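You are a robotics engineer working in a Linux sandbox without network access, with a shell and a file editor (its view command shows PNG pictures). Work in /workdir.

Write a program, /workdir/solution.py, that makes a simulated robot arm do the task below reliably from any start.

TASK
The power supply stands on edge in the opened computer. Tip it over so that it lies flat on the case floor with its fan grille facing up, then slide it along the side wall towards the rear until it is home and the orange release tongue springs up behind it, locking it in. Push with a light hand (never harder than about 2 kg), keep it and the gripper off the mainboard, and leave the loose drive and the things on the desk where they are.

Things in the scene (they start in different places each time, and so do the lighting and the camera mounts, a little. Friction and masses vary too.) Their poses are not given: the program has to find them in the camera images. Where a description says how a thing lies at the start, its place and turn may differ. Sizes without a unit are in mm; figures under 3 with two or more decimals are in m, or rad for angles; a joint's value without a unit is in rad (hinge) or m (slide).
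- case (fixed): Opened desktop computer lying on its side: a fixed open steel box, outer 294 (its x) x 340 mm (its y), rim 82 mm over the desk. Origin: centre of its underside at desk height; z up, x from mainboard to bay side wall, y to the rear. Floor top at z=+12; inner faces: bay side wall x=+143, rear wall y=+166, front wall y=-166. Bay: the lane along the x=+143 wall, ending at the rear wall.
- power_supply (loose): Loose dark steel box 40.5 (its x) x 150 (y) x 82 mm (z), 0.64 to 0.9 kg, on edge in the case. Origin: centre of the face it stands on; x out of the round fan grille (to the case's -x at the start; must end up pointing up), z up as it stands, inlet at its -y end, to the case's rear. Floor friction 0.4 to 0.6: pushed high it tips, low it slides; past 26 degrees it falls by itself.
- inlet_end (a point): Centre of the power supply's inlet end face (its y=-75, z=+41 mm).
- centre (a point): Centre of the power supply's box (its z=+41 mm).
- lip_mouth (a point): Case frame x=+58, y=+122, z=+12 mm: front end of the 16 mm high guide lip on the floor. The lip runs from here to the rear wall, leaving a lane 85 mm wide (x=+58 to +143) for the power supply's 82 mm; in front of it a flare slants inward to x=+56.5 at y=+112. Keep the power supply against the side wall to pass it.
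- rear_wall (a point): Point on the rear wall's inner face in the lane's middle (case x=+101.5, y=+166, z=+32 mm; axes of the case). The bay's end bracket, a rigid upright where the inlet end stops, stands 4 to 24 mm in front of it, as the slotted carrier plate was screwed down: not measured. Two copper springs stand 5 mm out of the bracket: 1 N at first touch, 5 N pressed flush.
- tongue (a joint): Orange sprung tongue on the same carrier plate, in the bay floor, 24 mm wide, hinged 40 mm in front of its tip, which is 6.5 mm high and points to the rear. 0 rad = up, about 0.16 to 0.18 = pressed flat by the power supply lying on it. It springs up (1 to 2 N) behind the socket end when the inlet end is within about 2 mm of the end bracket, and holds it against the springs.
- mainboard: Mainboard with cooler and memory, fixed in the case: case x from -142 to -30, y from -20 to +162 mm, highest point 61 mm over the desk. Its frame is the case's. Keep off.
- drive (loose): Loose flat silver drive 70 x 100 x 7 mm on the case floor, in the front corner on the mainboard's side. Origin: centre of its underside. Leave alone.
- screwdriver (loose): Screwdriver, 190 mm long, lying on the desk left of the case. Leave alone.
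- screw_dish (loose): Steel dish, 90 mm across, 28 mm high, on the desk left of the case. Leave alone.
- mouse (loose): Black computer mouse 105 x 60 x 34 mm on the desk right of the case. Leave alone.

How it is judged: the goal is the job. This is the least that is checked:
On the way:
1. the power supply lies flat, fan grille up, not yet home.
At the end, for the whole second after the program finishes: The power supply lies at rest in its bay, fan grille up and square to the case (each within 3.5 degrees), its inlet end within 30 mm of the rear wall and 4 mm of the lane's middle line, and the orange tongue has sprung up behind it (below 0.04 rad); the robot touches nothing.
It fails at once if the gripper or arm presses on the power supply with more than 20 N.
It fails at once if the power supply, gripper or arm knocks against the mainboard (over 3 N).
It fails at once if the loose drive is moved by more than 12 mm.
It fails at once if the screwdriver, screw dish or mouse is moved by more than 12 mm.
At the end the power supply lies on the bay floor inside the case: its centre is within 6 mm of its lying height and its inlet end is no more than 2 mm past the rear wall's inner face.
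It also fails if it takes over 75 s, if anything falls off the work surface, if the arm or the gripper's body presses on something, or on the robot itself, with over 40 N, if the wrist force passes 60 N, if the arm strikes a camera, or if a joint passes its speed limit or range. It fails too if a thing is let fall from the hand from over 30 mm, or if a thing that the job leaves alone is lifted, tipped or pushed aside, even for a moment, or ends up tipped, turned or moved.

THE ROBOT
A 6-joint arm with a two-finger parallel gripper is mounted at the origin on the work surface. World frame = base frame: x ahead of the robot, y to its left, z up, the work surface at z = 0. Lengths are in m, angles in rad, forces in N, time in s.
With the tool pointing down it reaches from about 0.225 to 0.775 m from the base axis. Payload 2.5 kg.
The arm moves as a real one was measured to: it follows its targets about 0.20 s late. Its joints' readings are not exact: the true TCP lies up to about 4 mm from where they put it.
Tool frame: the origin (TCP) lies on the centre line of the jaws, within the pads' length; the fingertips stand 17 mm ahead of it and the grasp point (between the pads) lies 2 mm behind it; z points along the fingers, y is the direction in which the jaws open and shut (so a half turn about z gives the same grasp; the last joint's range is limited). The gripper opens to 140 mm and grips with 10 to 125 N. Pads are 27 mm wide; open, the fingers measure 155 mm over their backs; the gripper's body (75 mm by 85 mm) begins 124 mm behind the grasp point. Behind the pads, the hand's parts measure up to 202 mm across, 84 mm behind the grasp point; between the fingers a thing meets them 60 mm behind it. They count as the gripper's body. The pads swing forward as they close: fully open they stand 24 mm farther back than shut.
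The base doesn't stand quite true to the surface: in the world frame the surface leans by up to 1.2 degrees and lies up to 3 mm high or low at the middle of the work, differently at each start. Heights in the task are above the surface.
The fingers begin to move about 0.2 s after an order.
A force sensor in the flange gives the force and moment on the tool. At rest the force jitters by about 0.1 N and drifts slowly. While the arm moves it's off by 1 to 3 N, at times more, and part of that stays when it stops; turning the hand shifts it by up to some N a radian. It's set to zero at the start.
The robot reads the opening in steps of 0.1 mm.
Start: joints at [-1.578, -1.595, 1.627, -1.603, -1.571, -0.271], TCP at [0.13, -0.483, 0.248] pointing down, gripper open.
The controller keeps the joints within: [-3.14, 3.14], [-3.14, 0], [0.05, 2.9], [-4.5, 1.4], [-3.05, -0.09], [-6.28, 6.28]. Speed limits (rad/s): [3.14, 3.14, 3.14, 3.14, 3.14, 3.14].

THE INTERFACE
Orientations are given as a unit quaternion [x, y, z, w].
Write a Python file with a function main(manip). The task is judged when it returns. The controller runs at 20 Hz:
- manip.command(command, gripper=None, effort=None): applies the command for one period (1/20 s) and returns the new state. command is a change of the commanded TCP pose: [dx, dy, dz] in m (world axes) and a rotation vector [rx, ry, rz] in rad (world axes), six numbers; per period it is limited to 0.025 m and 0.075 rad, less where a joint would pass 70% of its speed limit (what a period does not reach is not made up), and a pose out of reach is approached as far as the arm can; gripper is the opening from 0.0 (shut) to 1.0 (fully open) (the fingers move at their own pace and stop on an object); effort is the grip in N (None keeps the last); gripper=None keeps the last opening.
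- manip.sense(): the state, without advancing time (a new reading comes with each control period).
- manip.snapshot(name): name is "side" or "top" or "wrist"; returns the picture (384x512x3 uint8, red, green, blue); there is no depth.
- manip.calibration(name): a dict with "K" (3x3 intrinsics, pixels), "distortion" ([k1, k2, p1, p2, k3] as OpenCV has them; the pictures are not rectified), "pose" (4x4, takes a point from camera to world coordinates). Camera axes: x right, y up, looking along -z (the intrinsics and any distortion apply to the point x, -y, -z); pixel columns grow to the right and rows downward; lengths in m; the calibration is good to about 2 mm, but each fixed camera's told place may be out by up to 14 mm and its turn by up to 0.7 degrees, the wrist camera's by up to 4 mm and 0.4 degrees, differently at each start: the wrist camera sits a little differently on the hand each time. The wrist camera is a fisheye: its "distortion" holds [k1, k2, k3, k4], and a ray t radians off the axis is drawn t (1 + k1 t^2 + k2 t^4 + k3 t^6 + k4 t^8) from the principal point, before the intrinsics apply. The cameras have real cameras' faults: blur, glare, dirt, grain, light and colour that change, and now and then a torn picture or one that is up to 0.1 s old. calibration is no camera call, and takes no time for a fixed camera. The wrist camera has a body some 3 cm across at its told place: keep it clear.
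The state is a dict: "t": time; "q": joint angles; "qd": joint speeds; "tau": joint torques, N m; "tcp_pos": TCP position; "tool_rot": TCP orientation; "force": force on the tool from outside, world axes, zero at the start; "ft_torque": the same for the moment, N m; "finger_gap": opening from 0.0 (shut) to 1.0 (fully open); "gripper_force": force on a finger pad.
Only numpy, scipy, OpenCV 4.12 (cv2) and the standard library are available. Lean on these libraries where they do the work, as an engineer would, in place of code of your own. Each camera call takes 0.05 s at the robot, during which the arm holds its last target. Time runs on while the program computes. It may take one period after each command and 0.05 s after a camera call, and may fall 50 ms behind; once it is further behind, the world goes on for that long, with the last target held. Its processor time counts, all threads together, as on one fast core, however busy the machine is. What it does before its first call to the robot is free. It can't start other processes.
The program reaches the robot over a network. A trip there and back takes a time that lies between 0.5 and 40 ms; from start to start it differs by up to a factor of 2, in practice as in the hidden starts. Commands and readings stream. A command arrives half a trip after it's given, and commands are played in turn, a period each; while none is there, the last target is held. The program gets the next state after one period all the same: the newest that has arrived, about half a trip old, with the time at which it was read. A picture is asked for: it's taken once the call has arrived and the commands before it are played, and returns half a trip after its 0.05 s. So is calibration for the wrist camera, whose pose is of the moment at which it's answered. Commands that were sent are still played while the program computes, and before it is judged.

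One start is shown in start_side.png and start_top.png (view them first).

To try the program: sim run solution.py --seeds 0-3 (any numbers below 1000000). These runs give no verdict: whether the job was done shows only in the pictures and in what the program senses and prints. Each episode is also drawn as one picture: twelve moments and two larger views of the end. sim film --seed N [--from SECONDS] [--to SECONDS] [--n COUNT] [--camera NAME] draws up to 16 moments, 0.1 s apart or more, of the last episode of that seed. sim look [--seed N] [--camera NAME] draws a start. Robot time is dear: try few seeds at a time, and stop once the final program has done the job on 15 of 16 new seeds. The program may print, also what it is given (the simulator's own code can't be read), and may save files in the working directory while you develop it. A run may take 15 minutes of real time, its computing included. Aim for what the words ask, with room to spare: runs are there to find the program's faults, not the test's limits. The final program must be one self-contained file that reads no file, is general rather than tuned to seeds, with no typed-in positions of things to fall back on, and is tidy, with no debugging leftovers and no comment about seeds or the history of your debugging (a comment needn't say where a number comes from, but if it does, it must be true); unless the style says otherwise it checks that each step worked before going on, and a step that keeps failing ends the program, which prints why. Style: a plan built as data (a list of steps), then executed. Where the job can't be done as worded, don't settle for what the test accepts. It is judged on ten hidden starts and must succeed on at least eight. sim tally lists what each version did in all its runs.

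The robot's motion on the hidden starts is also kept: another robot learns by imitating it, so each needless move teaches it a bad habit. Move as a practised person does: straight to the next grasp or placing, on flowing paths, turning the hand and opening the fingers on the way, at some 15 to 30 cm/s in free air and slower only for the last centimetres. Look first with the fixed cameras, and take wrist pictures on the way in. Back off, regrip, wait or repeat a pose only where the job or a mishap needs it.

View /workdir/start_side.png

View /workdir/start_top.png

```bash
cd /workdir; ls -la; sim --help; sim run --help; sim look --help; sim film --help; nproc; python3 -V
```

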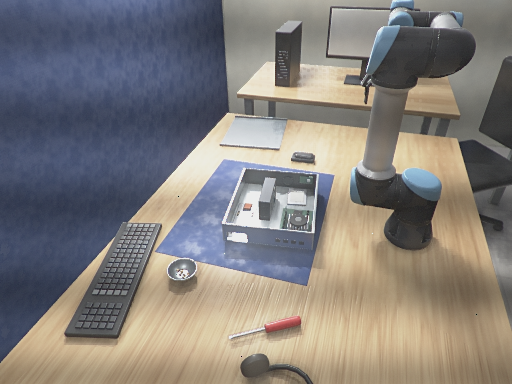

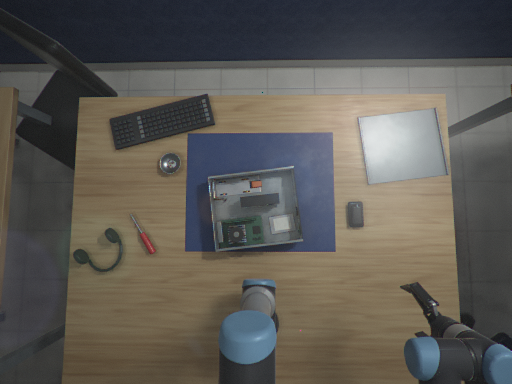

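```text
total 540
drwxr-xr-x  3 agent agent   4096 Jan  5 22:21 .
drwxr-xr-x 23 root  root    4096 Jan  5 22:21 ..
drwxr-xr-x  2 agent agent   4096 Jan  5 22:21 pics
-rw-r--r--  1 agent agent 275999 Jan  1  1970 start_side.png
-rw-r--r--  1 agent agent 260654 Jan  1  1970 start_top.png
usage: sim [-h] {run,look,film,tally} ...

positional arguments:
  {run,look,film,tally}

options:
  -h, --help            show this help message and exit
usage: sim run [-h] [--seeds SEEDS] [--film] program

positional arguments:
  program

options:
  -h, --help     show this help message and exit
  --seeds SEEDS
  --film
usage: sim look [-h] [--seed SEED] [--camera CAMERA]

options:
  -h, --help       show this help message and exit
  --seed SEED
  --camera CAMERA
usage: sim film [-h] [--seed SEED] [--from START] [--to STOP] [--n N]
                [--camera CAMERA]

options:
  -h, --help       show this help message and exit
  --seed SEED
  --from START
  --to STOP
  --n N
  --camera CAMERA
4
Python 3.13.15
```

```bash
cd /workdir; ls pics; python3 -c "
import cv2
a=cv2.imread('start_top.png')[150:270,190:320];b=cv2.imread('start_side.png')[150:270,210:340]
cv2.imwrite('z.png',cv2.resize(cv2.hconcat([a,b]),None,fx=6,fy=6,interpolation=cv2.INTER_CUBIC))"
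mkdir -p d
cat > p0.py <<'E'
import numpy as np, cv2
def main(manip):
    np.set_printoptions(precision=4,suppress=True)
    print(manip.sense())
    for n in ['side','top','wrist']:
        print(n,manip.calibration(n))
        cv2.imwrite(f'd/p0_{n}.png',manip.snapshot(n)[...,::-1])
    print(manip.sense())
E
sim run p0.py --seeds 0; python3 -c "import matplotlib, torch"; pip list 2>/dev/null
```

View /workdir/z.png

```text
seed 0: ran (1.6 s)
  peaks (forces smoothed over 0.04 s; joint_speed as a share of its limit): {'wrist_N': 0.02, 'joint_speed': 0.0}
  printed:
    {'t': 0.0, 'q': array([-1.5783, -1.5945,  1.6272, -1.6035, -1.5708, -0.2713]), 'qd': array([ 0.0011, -0.0006, -0.0018, -0.0013, -0.0012,  0.0001]), 'tau': array([ -0.1443, -21.8983, -23.7432,  -2.6921,   0.0062,   0.0093]), 'tcp_pos': array([ 0.1304, -0.4827,  0.2482]), 'tool_rot': array([ 0.794, -0.608, -0.   ,  0.   ]), 'force': array([0., 0., 0.]), 'ft_torque': array([-0.0001, -0.001 ,  0.0006]), 'gripper_force': 0.0, 'finger_gap': 1.0004285714285712}
    side {'K': array([[369.1147,   0.    , 255.5   ],
           [  0.    , 369.1147, 191.5   ],
           [  0.    ,   0.    ,   1.    ]]), 'distortion': array([-0.,  0.,  0.,  0.,  0.]), 'pose': array([[-0.9515,  0.1962, -0.2371,  0.2113],
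           [-0.3072, -0.5615,  0.7683,  1.0254],
           [ 0.0176,  0.8039,  0.5945,  0.8517],
           [ 0.    ,  0.    ,  0.    ,  1.    ]])}
    top {'K': array([[292.944,   0.   , 257.092],
           [  0.   , 292.984, 187.996],
           [  0.   ,   0.   ,   1.   ]]), 'distortion': array([-0.033 ,  0.0374,  0.0003, -0.0001, -0.013 ]), 'pose': array([[-0.013 ,  0.9958, -0.0904,  0.4321],
           [-0.9999, -0.0139, -0.0084, -0.0221],
           [-0.0096,  0.0903,  0.9959,  1.2037],
           [ 0.    ,  0.    ,  0.    ,  1.    ]])}
    wrist {'K': array([[212.116,   0.   , 252.668],
           [  0.   , 212.38 , 190.9  ],
           [  0.   ,   0.   ,   1.   ]]), 'distortion': array([-0.0184, -0.0012, -0.0013,  0.    ]), 'pose': array([[-0.9653,  0.2533,  0.0639,  0.1751],
           [-0.2612, -0.9348, -0.2408, -0.5571],
           [-0.0013, -0.2491,  0.9685,  0.4543],
           [ 0.    ,  0.    ,  0.    ,  1.    ]])}
    {'t': 0.2833, 'q': array([-1.5783, -1.5945,  1.6272, -1.6035, -1.5708, -0.2713]), 'qd': array([ 0.001 , -0.0019, -0.002 ,  0.0015,  0.0016,  0.0008]), 'tau': array([ -0.1503, -21.9403, -23.7761,  -2.6775,  -0.0442,  -0.0136]), 'tcp_pos': array([ 0.1304, -0.4827,  0.2482]), 'tool_rot': array([ 0.794, -0.608, -0.   ,  0.   ]), 'force': array([ 0.0427, -0.1511,  0.1029]), 'ft_torque': array([-0.019 ,  0.0169,  0.0045]), 'gripper_force': 0.0, 'finger_gap': 1.0004285714285712}
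1 run
Traceback (most recent call last):
  File "<string>", line 1, in <module>
    import matplotlib, torch
ModuleNotFoundError: No module named 'matplotlib'
```

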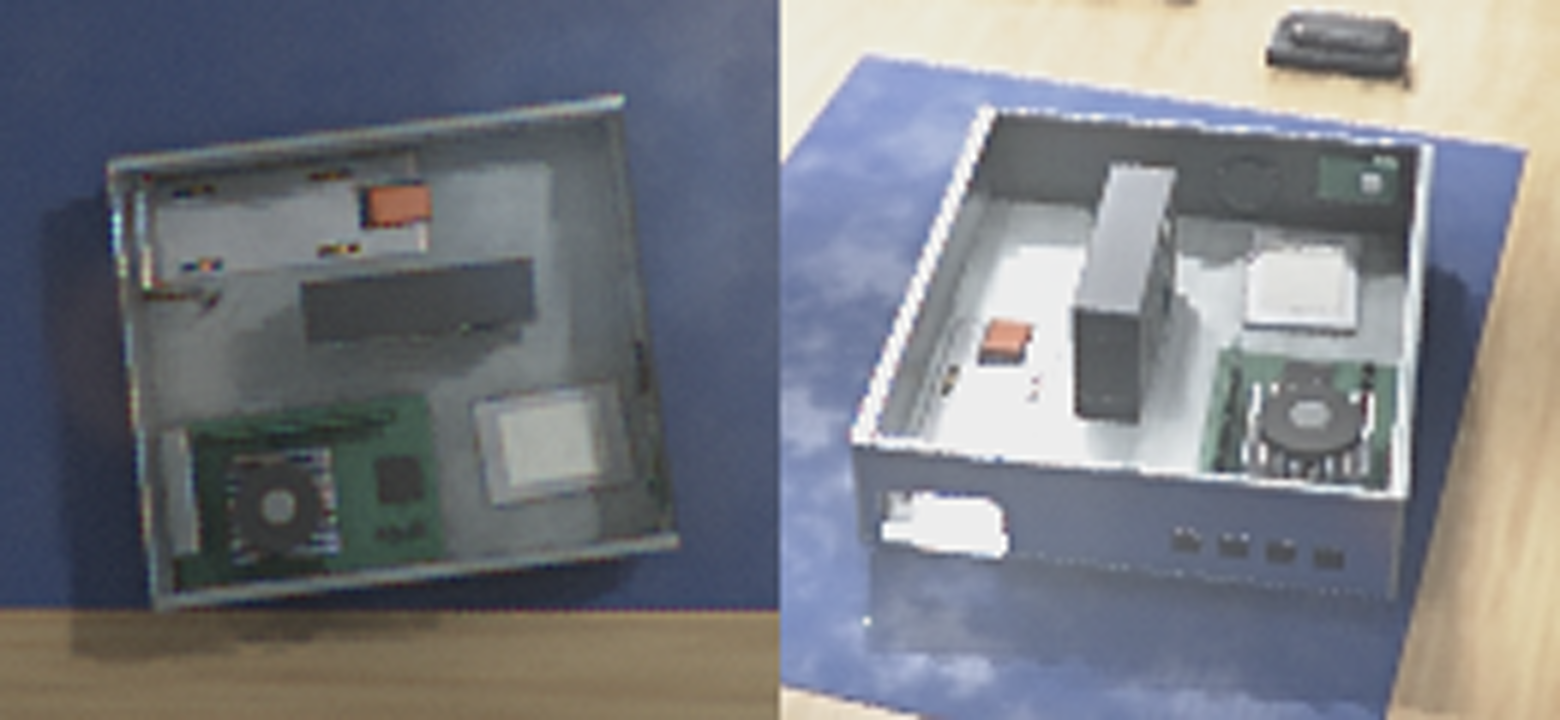

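```bash
cd /workdir; for s in 1 2 3; do sim look --seed $s --camera top; done; sim look --seed 1; sim look --seed 1 --camera wrist; ls pics; python3 -c "
import cv2,glob
for f in glob.glob('pics/*'): print(f,cv2.imread(f).shape)"
```

View /workdir/d/p0_wrist.png

```text
picture: /workdir/pics/look_1.png
picture: /workdir/pics/look_2.png
picture: /workdir/pics/look_3.png
picture: /workdir/pics/look_4.png
picture: /workdir/pics/look_5.png
look_1.png
look_2.png
look_3.png
look_4.png
look_5.png
pics/look_5.png (384, 512, 3)
pics/look_4.png (384, 512, 3)
pics/look_3.png (384, 512, 3)
pics/look_1.png (384, 512, 3)
pics/look_2.png (384, 512, 3)
```

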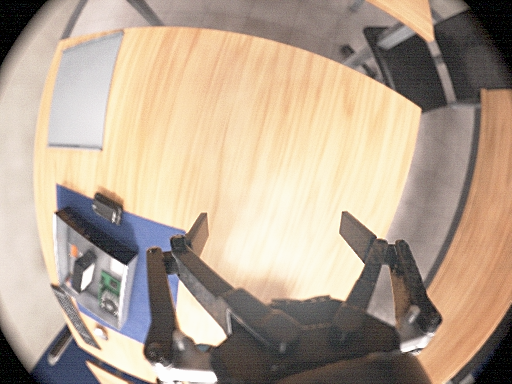

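```bash
cd /workdir; rm pics/*; for s in $(seq 1 12); do sim look --seed $s --camera top; done >l.txt;  for s in $(seq 1 12); do sim look --seed $s --camera side; done >l2.txt; python3 -c "
import cv2,numpy as np
for l,o in (('l.txt','z.png'),('l2.txt','z2.png')):
  I=[cv2.imread(x.split()[1]) for x in open(l)]
  cv2.imwrite(o,np.vstack([np.hstack(I[i:i+4]) for i in (0,4,8)]))"
```

View /workdir/z.png

View /workdir/z2.png

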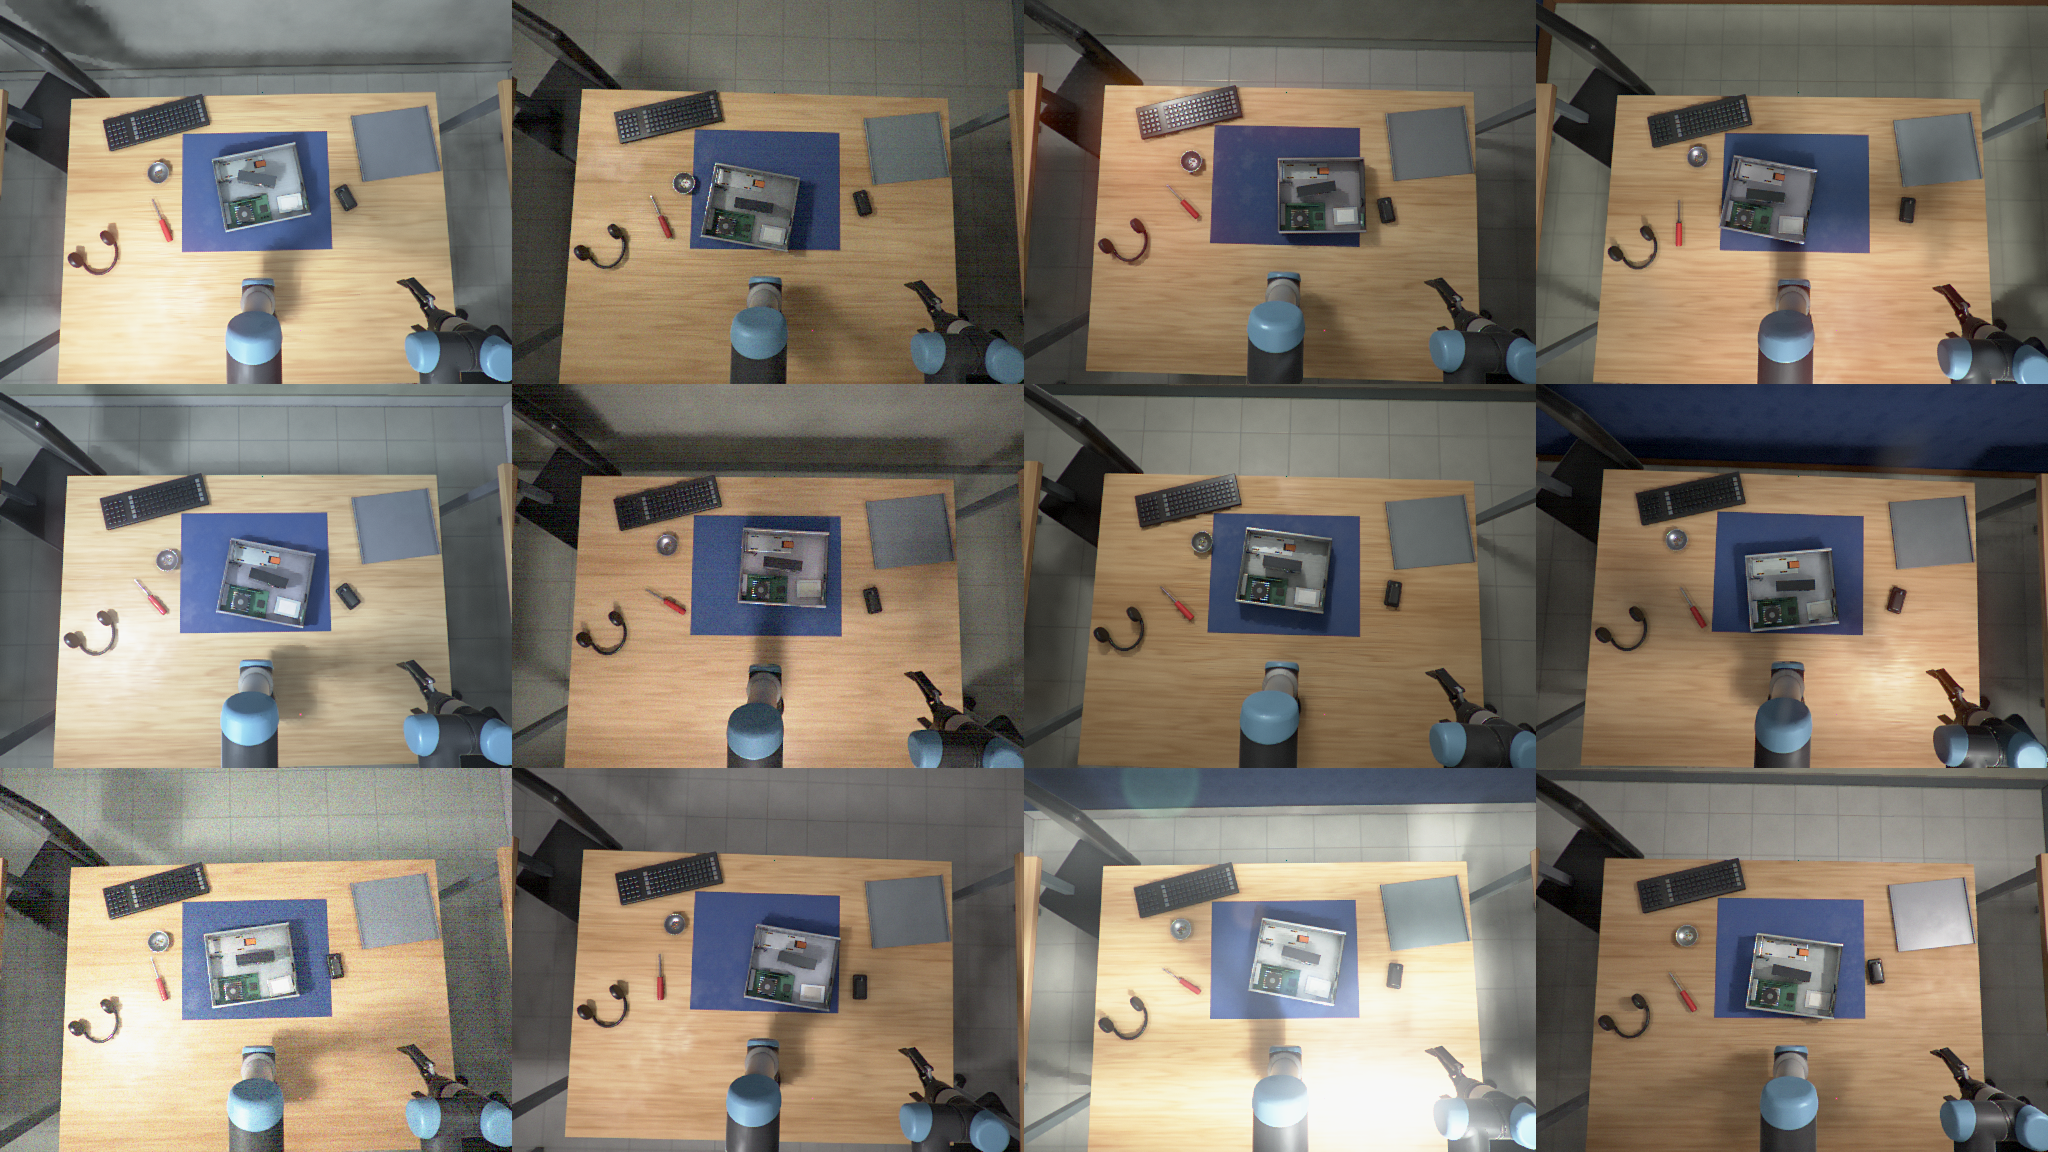

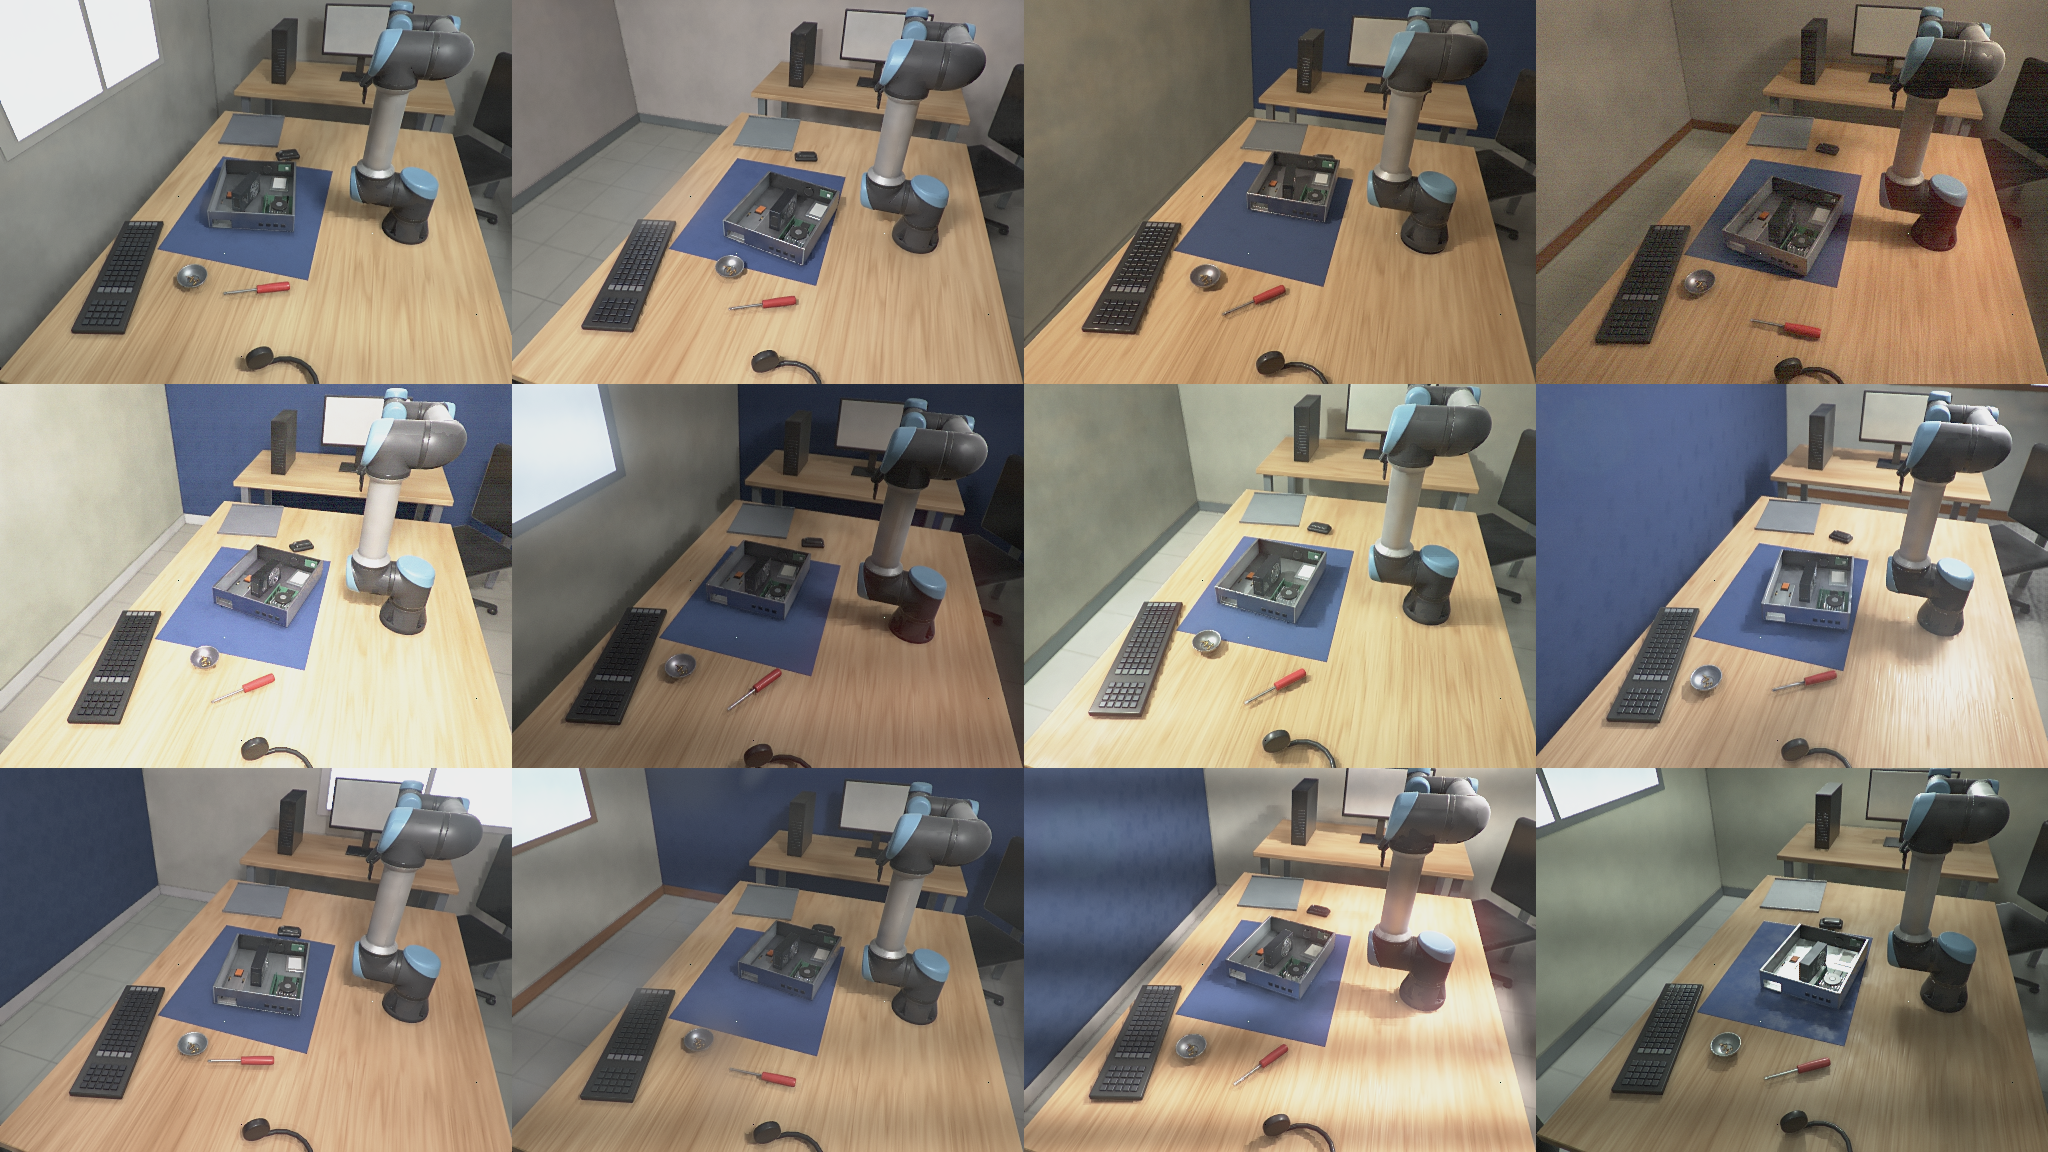

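```bash
cd /workdir; for s in $(seq 13 40); do sim look --seed $s --camera top; done >>l.txt; mkdir -p looks; i=1; for f in $(cut -d' ' -f2 l.txt); do cp $f looks/$i.png; i=$((i+1)); done
cat > v1.py <<'E'
import cv2
import numpy as np
from scipy.spatial.transform import Rotation
cv2.setNumThreads(1)
CASE_HALF = np.array([0.147, 0.170])
RIM_Z, FLOOR_Z = 0.082, 0.012
THICK, LENGTH, WIDTH = 0.0405, 0.150, 0.082

def pose(position, yaw=0.0):
    T = np.eye(4)
    T[:3, :3] = Rotation.from_euler("z", yaw).as_matrix()
    T[:3, 3] = position
    return T

def apply(T, points):
    return np.asarray(points) @ T[:3, :3].T + T[:3, 3]

def yaw_of(T):
    return np.arctan2(T[1, 0], T[0, 0])

class View:
    def __init__(self, image, calibration, fisheye=False):
        self.image = image
        self.K = np.asarray(calibration["K"], float)
        self.distortion = np.asarray(calibration["distortion"], float)
        self.pose = np.asarray(calibration["pose"], float)
        self.fisheye = fisheye

    def project(self, points):
        rays = apply(np.linalg.inv(self.pose), points) * [1, -1, -1]
        lens = cv2.fisheye if self.fisheye else cv2
        pixels = lens.projectPoints(rays.reshape(-1, 1, 3), np.zeros(3), np.zeros(3), self.K, self.distortion)[0]
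        return pixels.reshape(*rays.shape[:-1], 2)

    def plan(self, frame, cells, cell):
        """plan view: columns along frame x, rows along y"""
        nodes = cells // 8
        axis = (np.arange(nodes) - (nodes - 1) / 2) * 8 * cell
        x, y = np.meshgrid(axis, axis)
        pixels = self.project(apply(frame, np.dstack([x, y, 0 * x]))).astype(np.float32)
        pixels = cv2.resize(pixels, (cells, cells))
        return cv2.remap(self.image, pixels, None, cv2.INTER_LINEAR, borderMode=cv2.BORDER_REPLICATE).astype(np.float32)

def search(layers, cell, yaws, score):
    n = layers.shape[0]
    mid = (n - 1) / 2
    best = (-np.inf, None)
    for yaw in yaws:
        M = cv2.getRotationMatrix2D((mid, mid), np.degrees(yaw), 1)
        turned = cv2.warpAffine(layers, M, (n, n), borderMode=cv2.BORDER_REPLICATE)
        _, value, _, (col, row) = cv2.minMaxLoc(score(turned))
        if value > best[0]:
            best = (value, pose([0, 0, 0], yaw) @ pose([(col - mid) * cell, (row - mid) * cell, 0]))
    return best

def patch_mean(layer, cell, centre, size):
    mean = cv2.blur(layer, tuple(int(s / cell) | 1 for s in size))
    shift = np.float32([[1, 0, -centre[0] / cell], [0, 1, -centre[1] / cell]])
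    return cv2.warpAffine(mean, shift, layer.shape[::-1])

def find_case(view):
    cell = 0.005
    frame = pose([0.5, 0, RIM_Z])
    rgb = np.log(cv2.GaussianBlur(view.plan(frame, 176, cell), (0, 0), 0.7) + 15)
    green = rgb[..., 1] - np.maximum(rgb[..., 0], rgb[..., 2])
    hx, hy = CASE_HALF
    def score(layers):
        grey, green = cv2.split(layers)
        gx = np.abs(cv2.blur(cv2.Sobel(grey, -1, 1, 0), (1, 9)))
        gy = np.abs(cv2.blur(cv2.Sobel(grey, -1, 0, 1), (9, 1)))
        sides = [patch_mean(gx, cell, (s * hx, 0), (0.012, 2 * hy)) for s in (-1, 1)]
        sides += [patch_mean(gy, cell, (0, s * hy), (2 * hx, 0.012)) for s in (-1, 1)]
        board = patch_mean(green, cell, (-0.086, 0.071), (0.112, 0.182)) - patch_mean(green, cell, (0.06, 0), (0.15, 0.3))
        return np.abs(np.prod(sides, axis=0)) ** 0.25 * np.sqrt(np.clip(board, 0, 0.04) / 0.04)
    value, found = search(np.dstack([rgb.mean(2), green]), cell, np.radians(np.arange(-45, 46, 2)), score)
    return value, frame @ found @ pose([0, 0, -RIM_Z])

def find_supply(view, case, across, height):
    cell = 0.003
    frame = pose([0, 0, FLOOR_Z + height])
    grey = np.log(view.plan(case @ frame, 112, cell).mean(2) + 15)
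    def score(g):
        band=0.009
        inside = patch_mean(g, cell, (0,0), (across, LENGTH))
        steps = []
        for s in (-1, 1):
            steps.append(patch_mean(g, cell, (s*(across/2+band), 0), (2*band, LENGTH)) - inside)
            steps.append(patch_mean(g, cell, (0, s*(LENGTH/2+band/2)), (across, band)) - patch_mean(g, cell, (0, s*(LENGTH/2-band/2)), (across, band)))
        return np.prod(np.maximum(steps, 0), axis=0) ** 0.25
    value, found = search(grey, cell, np.radians(np.arange(-40, 41, 2)), score)
    return value, pose([0, 0, FLOOR_Z]) @ found
E
cat > t1.py <<'E'
from v1 import *
import time
cal=dict(K=[[292.944,0,257.092],[0,292.984,187.996],[0,0,1]],distortion=[-0.033,0.0374,0.0003,-0.0001,-0.013],pose=[[-0.013,0.9958,-0.0904,0.4321],[-0.9999,-0.0139,-0.0084,-0.0221],[-0.0096,0.0903,0.9959,1.2037],[0,0,0,1]])
T=[]
def rect(hx,hy,z): return np.array([[-hx,-hy,z],[hx,-hy,z],[hx,hy,z],[-hx,hy,z]])
for i in range(1,41):
    im=cv2.imread(f'looks/{i}.png'); v=View(im[...,::-1].copy(),cal)
    t=time.process_time(); a,c=find_case(v); b,s=find_supply(v,c,THICK,WIDTH); t=time.process_time()-t
    print(i,'%.2f %.2f t%.2f'%(a,b,t),(c[:2,3]*1e3).round(),round(np.degrees(yaw_of(c))),(s[:2,3]*1e3).round(),round(np.degrees(yaw_of(s))))
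    o=v.project(c[:3,3]).astype(int)-62
    z=cv2.resize(im[o[1]:o[1]+125,o[0]:o[0]+125],None,fx=2,fy=2,interpolation=cv2.INTER_CUBIC)
    for P in (apply(c,rect(.147,.17,.082)),apply(c@s,rect(THICK/2,.075,.082))):
        for p in ((v.project(P)-o+.5)*2-.5): cv2.circle(z,tuple(p.round().astype(int)),2,(0,0,255),-1)
    T.append(z)
cv2.imwrite('z.png',np.vstack([np.hstack(T[i:i+8]) for i in range(0,40,8)]))
E
python3 t1.py
```

View /workdir/z.png

```text
1 0.65 0.28 t0.20 [542. -20.] 11 [30.  5.] -24
2 0.81 0.49 t0.15 [466.  62.] -13 [  8. -13.] 2
3 0.85 0.40 t0.16 [ 505. -168.] -1 [25. 24.] 10
4 1.06 0.33 t0.17 [499.  95.] -13 [10.  2.] 4
5 0.78 0.39 t0.19 [485. -97.] -13 [16. 48.] -6
6 0.86 0.53 t0.19 [ 552. -115.] -3 [13. 51.] -6
7 1.02 0.30 t0.17 [540. -49.] -9 [16. 36.] -4
8 1.13 0.56 t0.18 [472.   1.] 3 [ 10. -22.] 0
9 0.80 0.46 t0.27 [506.  13.] 7 [ 20. -20.] 0
10 0.85 0.32 t0.22 [ 490. -112.] -9 [29. -1.] -6
11 0.31 0.25 t0.27 [629. -94.] -9 [-93.  -7.] -6
12 0.88 0.40 t0.26 [459. -16.] -9 [ 8. 13.] -4
13 0.76 0.39 t0.24 [573. -59.] -5 [22. -4.] 18
14 1.05 0.28 t0.22 [615. -99.] 7 [-48.  64.] 4
15 1.03 0.37 t0.27 [506.  98.] -11 [ 22. -26.] 6
16 1.15 0.47 t0.27 [ 550. -135.] -3 [ 19. -14.] -2
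17 0.96 0.35 t0.24 [530.  41.] -3 [14.  4.] -4
18 0.68 0.50 t0.27 [572.  -9.] -13 [ 24. -46.] 2
19 0.71 0.38 t0.27 [539. -20.] -11 [13. -5.] -4
20 0.99 0.35 t0.24 [463. -28.] 1 [22. -6.] -12
21 1.13 0.24 t0.23 [539.  37.] -9 [-64.  62.] -10
22 1.07 0.35 t0.27 [557. -90.] 3 [ 22. -20.] 0
23 0.91 0.33 t0.24 [488.  30.] -11 [  8. -10.] 0
24 1.15 0.60 t0.27 [ 451. -107.] -1 [32.  2.] -10
25 1.04 0.34 t0.27 [ 561. -114.] -1 [20. -5.] 0
26 0.88 0.29 t0.25 [ 535. -123.] -1 [  8. -16.] 2
27 0.80 0.41 t0.26 [ 543. -124.] -7 [ 8. 28.] 0
28 0.87 0.38 t0.27 [499. -43.] -11 [ 30. -13.] 6
29 1.10 0.34 t0.25 [492.  -7.] -5 [ 22. -57.] -4
30 0.86 0.50 t0.27 [445. -40.] 3 [ 7. -8.] -2
31 0.98 0.38 t0.27 [436. -71.] -1 [ 8. 16.] 0
32 0.69 0.31 t0.25 [514.  32.] -3 [16.  8.] 0
33 1.47 0.31 t0.27 [533. 116.] 5 [16.  5.] 0
34 0.93 0.31 t0.27 [557.  24.] 1 [22. -2.] 0
35 0.93 0.30 t0.24 [ 579. -104.] 11 [22. 10.] 0
36 0.80 0.29 t0.26 [531.  71.] -3 [-52.  46.] 0
37 0.72 0.33 t0.27 [507.  68.] 5 [ 30. -68.] 16
38 0.95 0.35 t0.25 [ 621. -134.] -3 [14. 14.] 0
39 0.49 0.28 t0.26 [ 562. -106.] -3 [27. 68.] -6
40 0.76 0.38 t0.26 [514. -46.] -11 [ 6. 25.] -18
```

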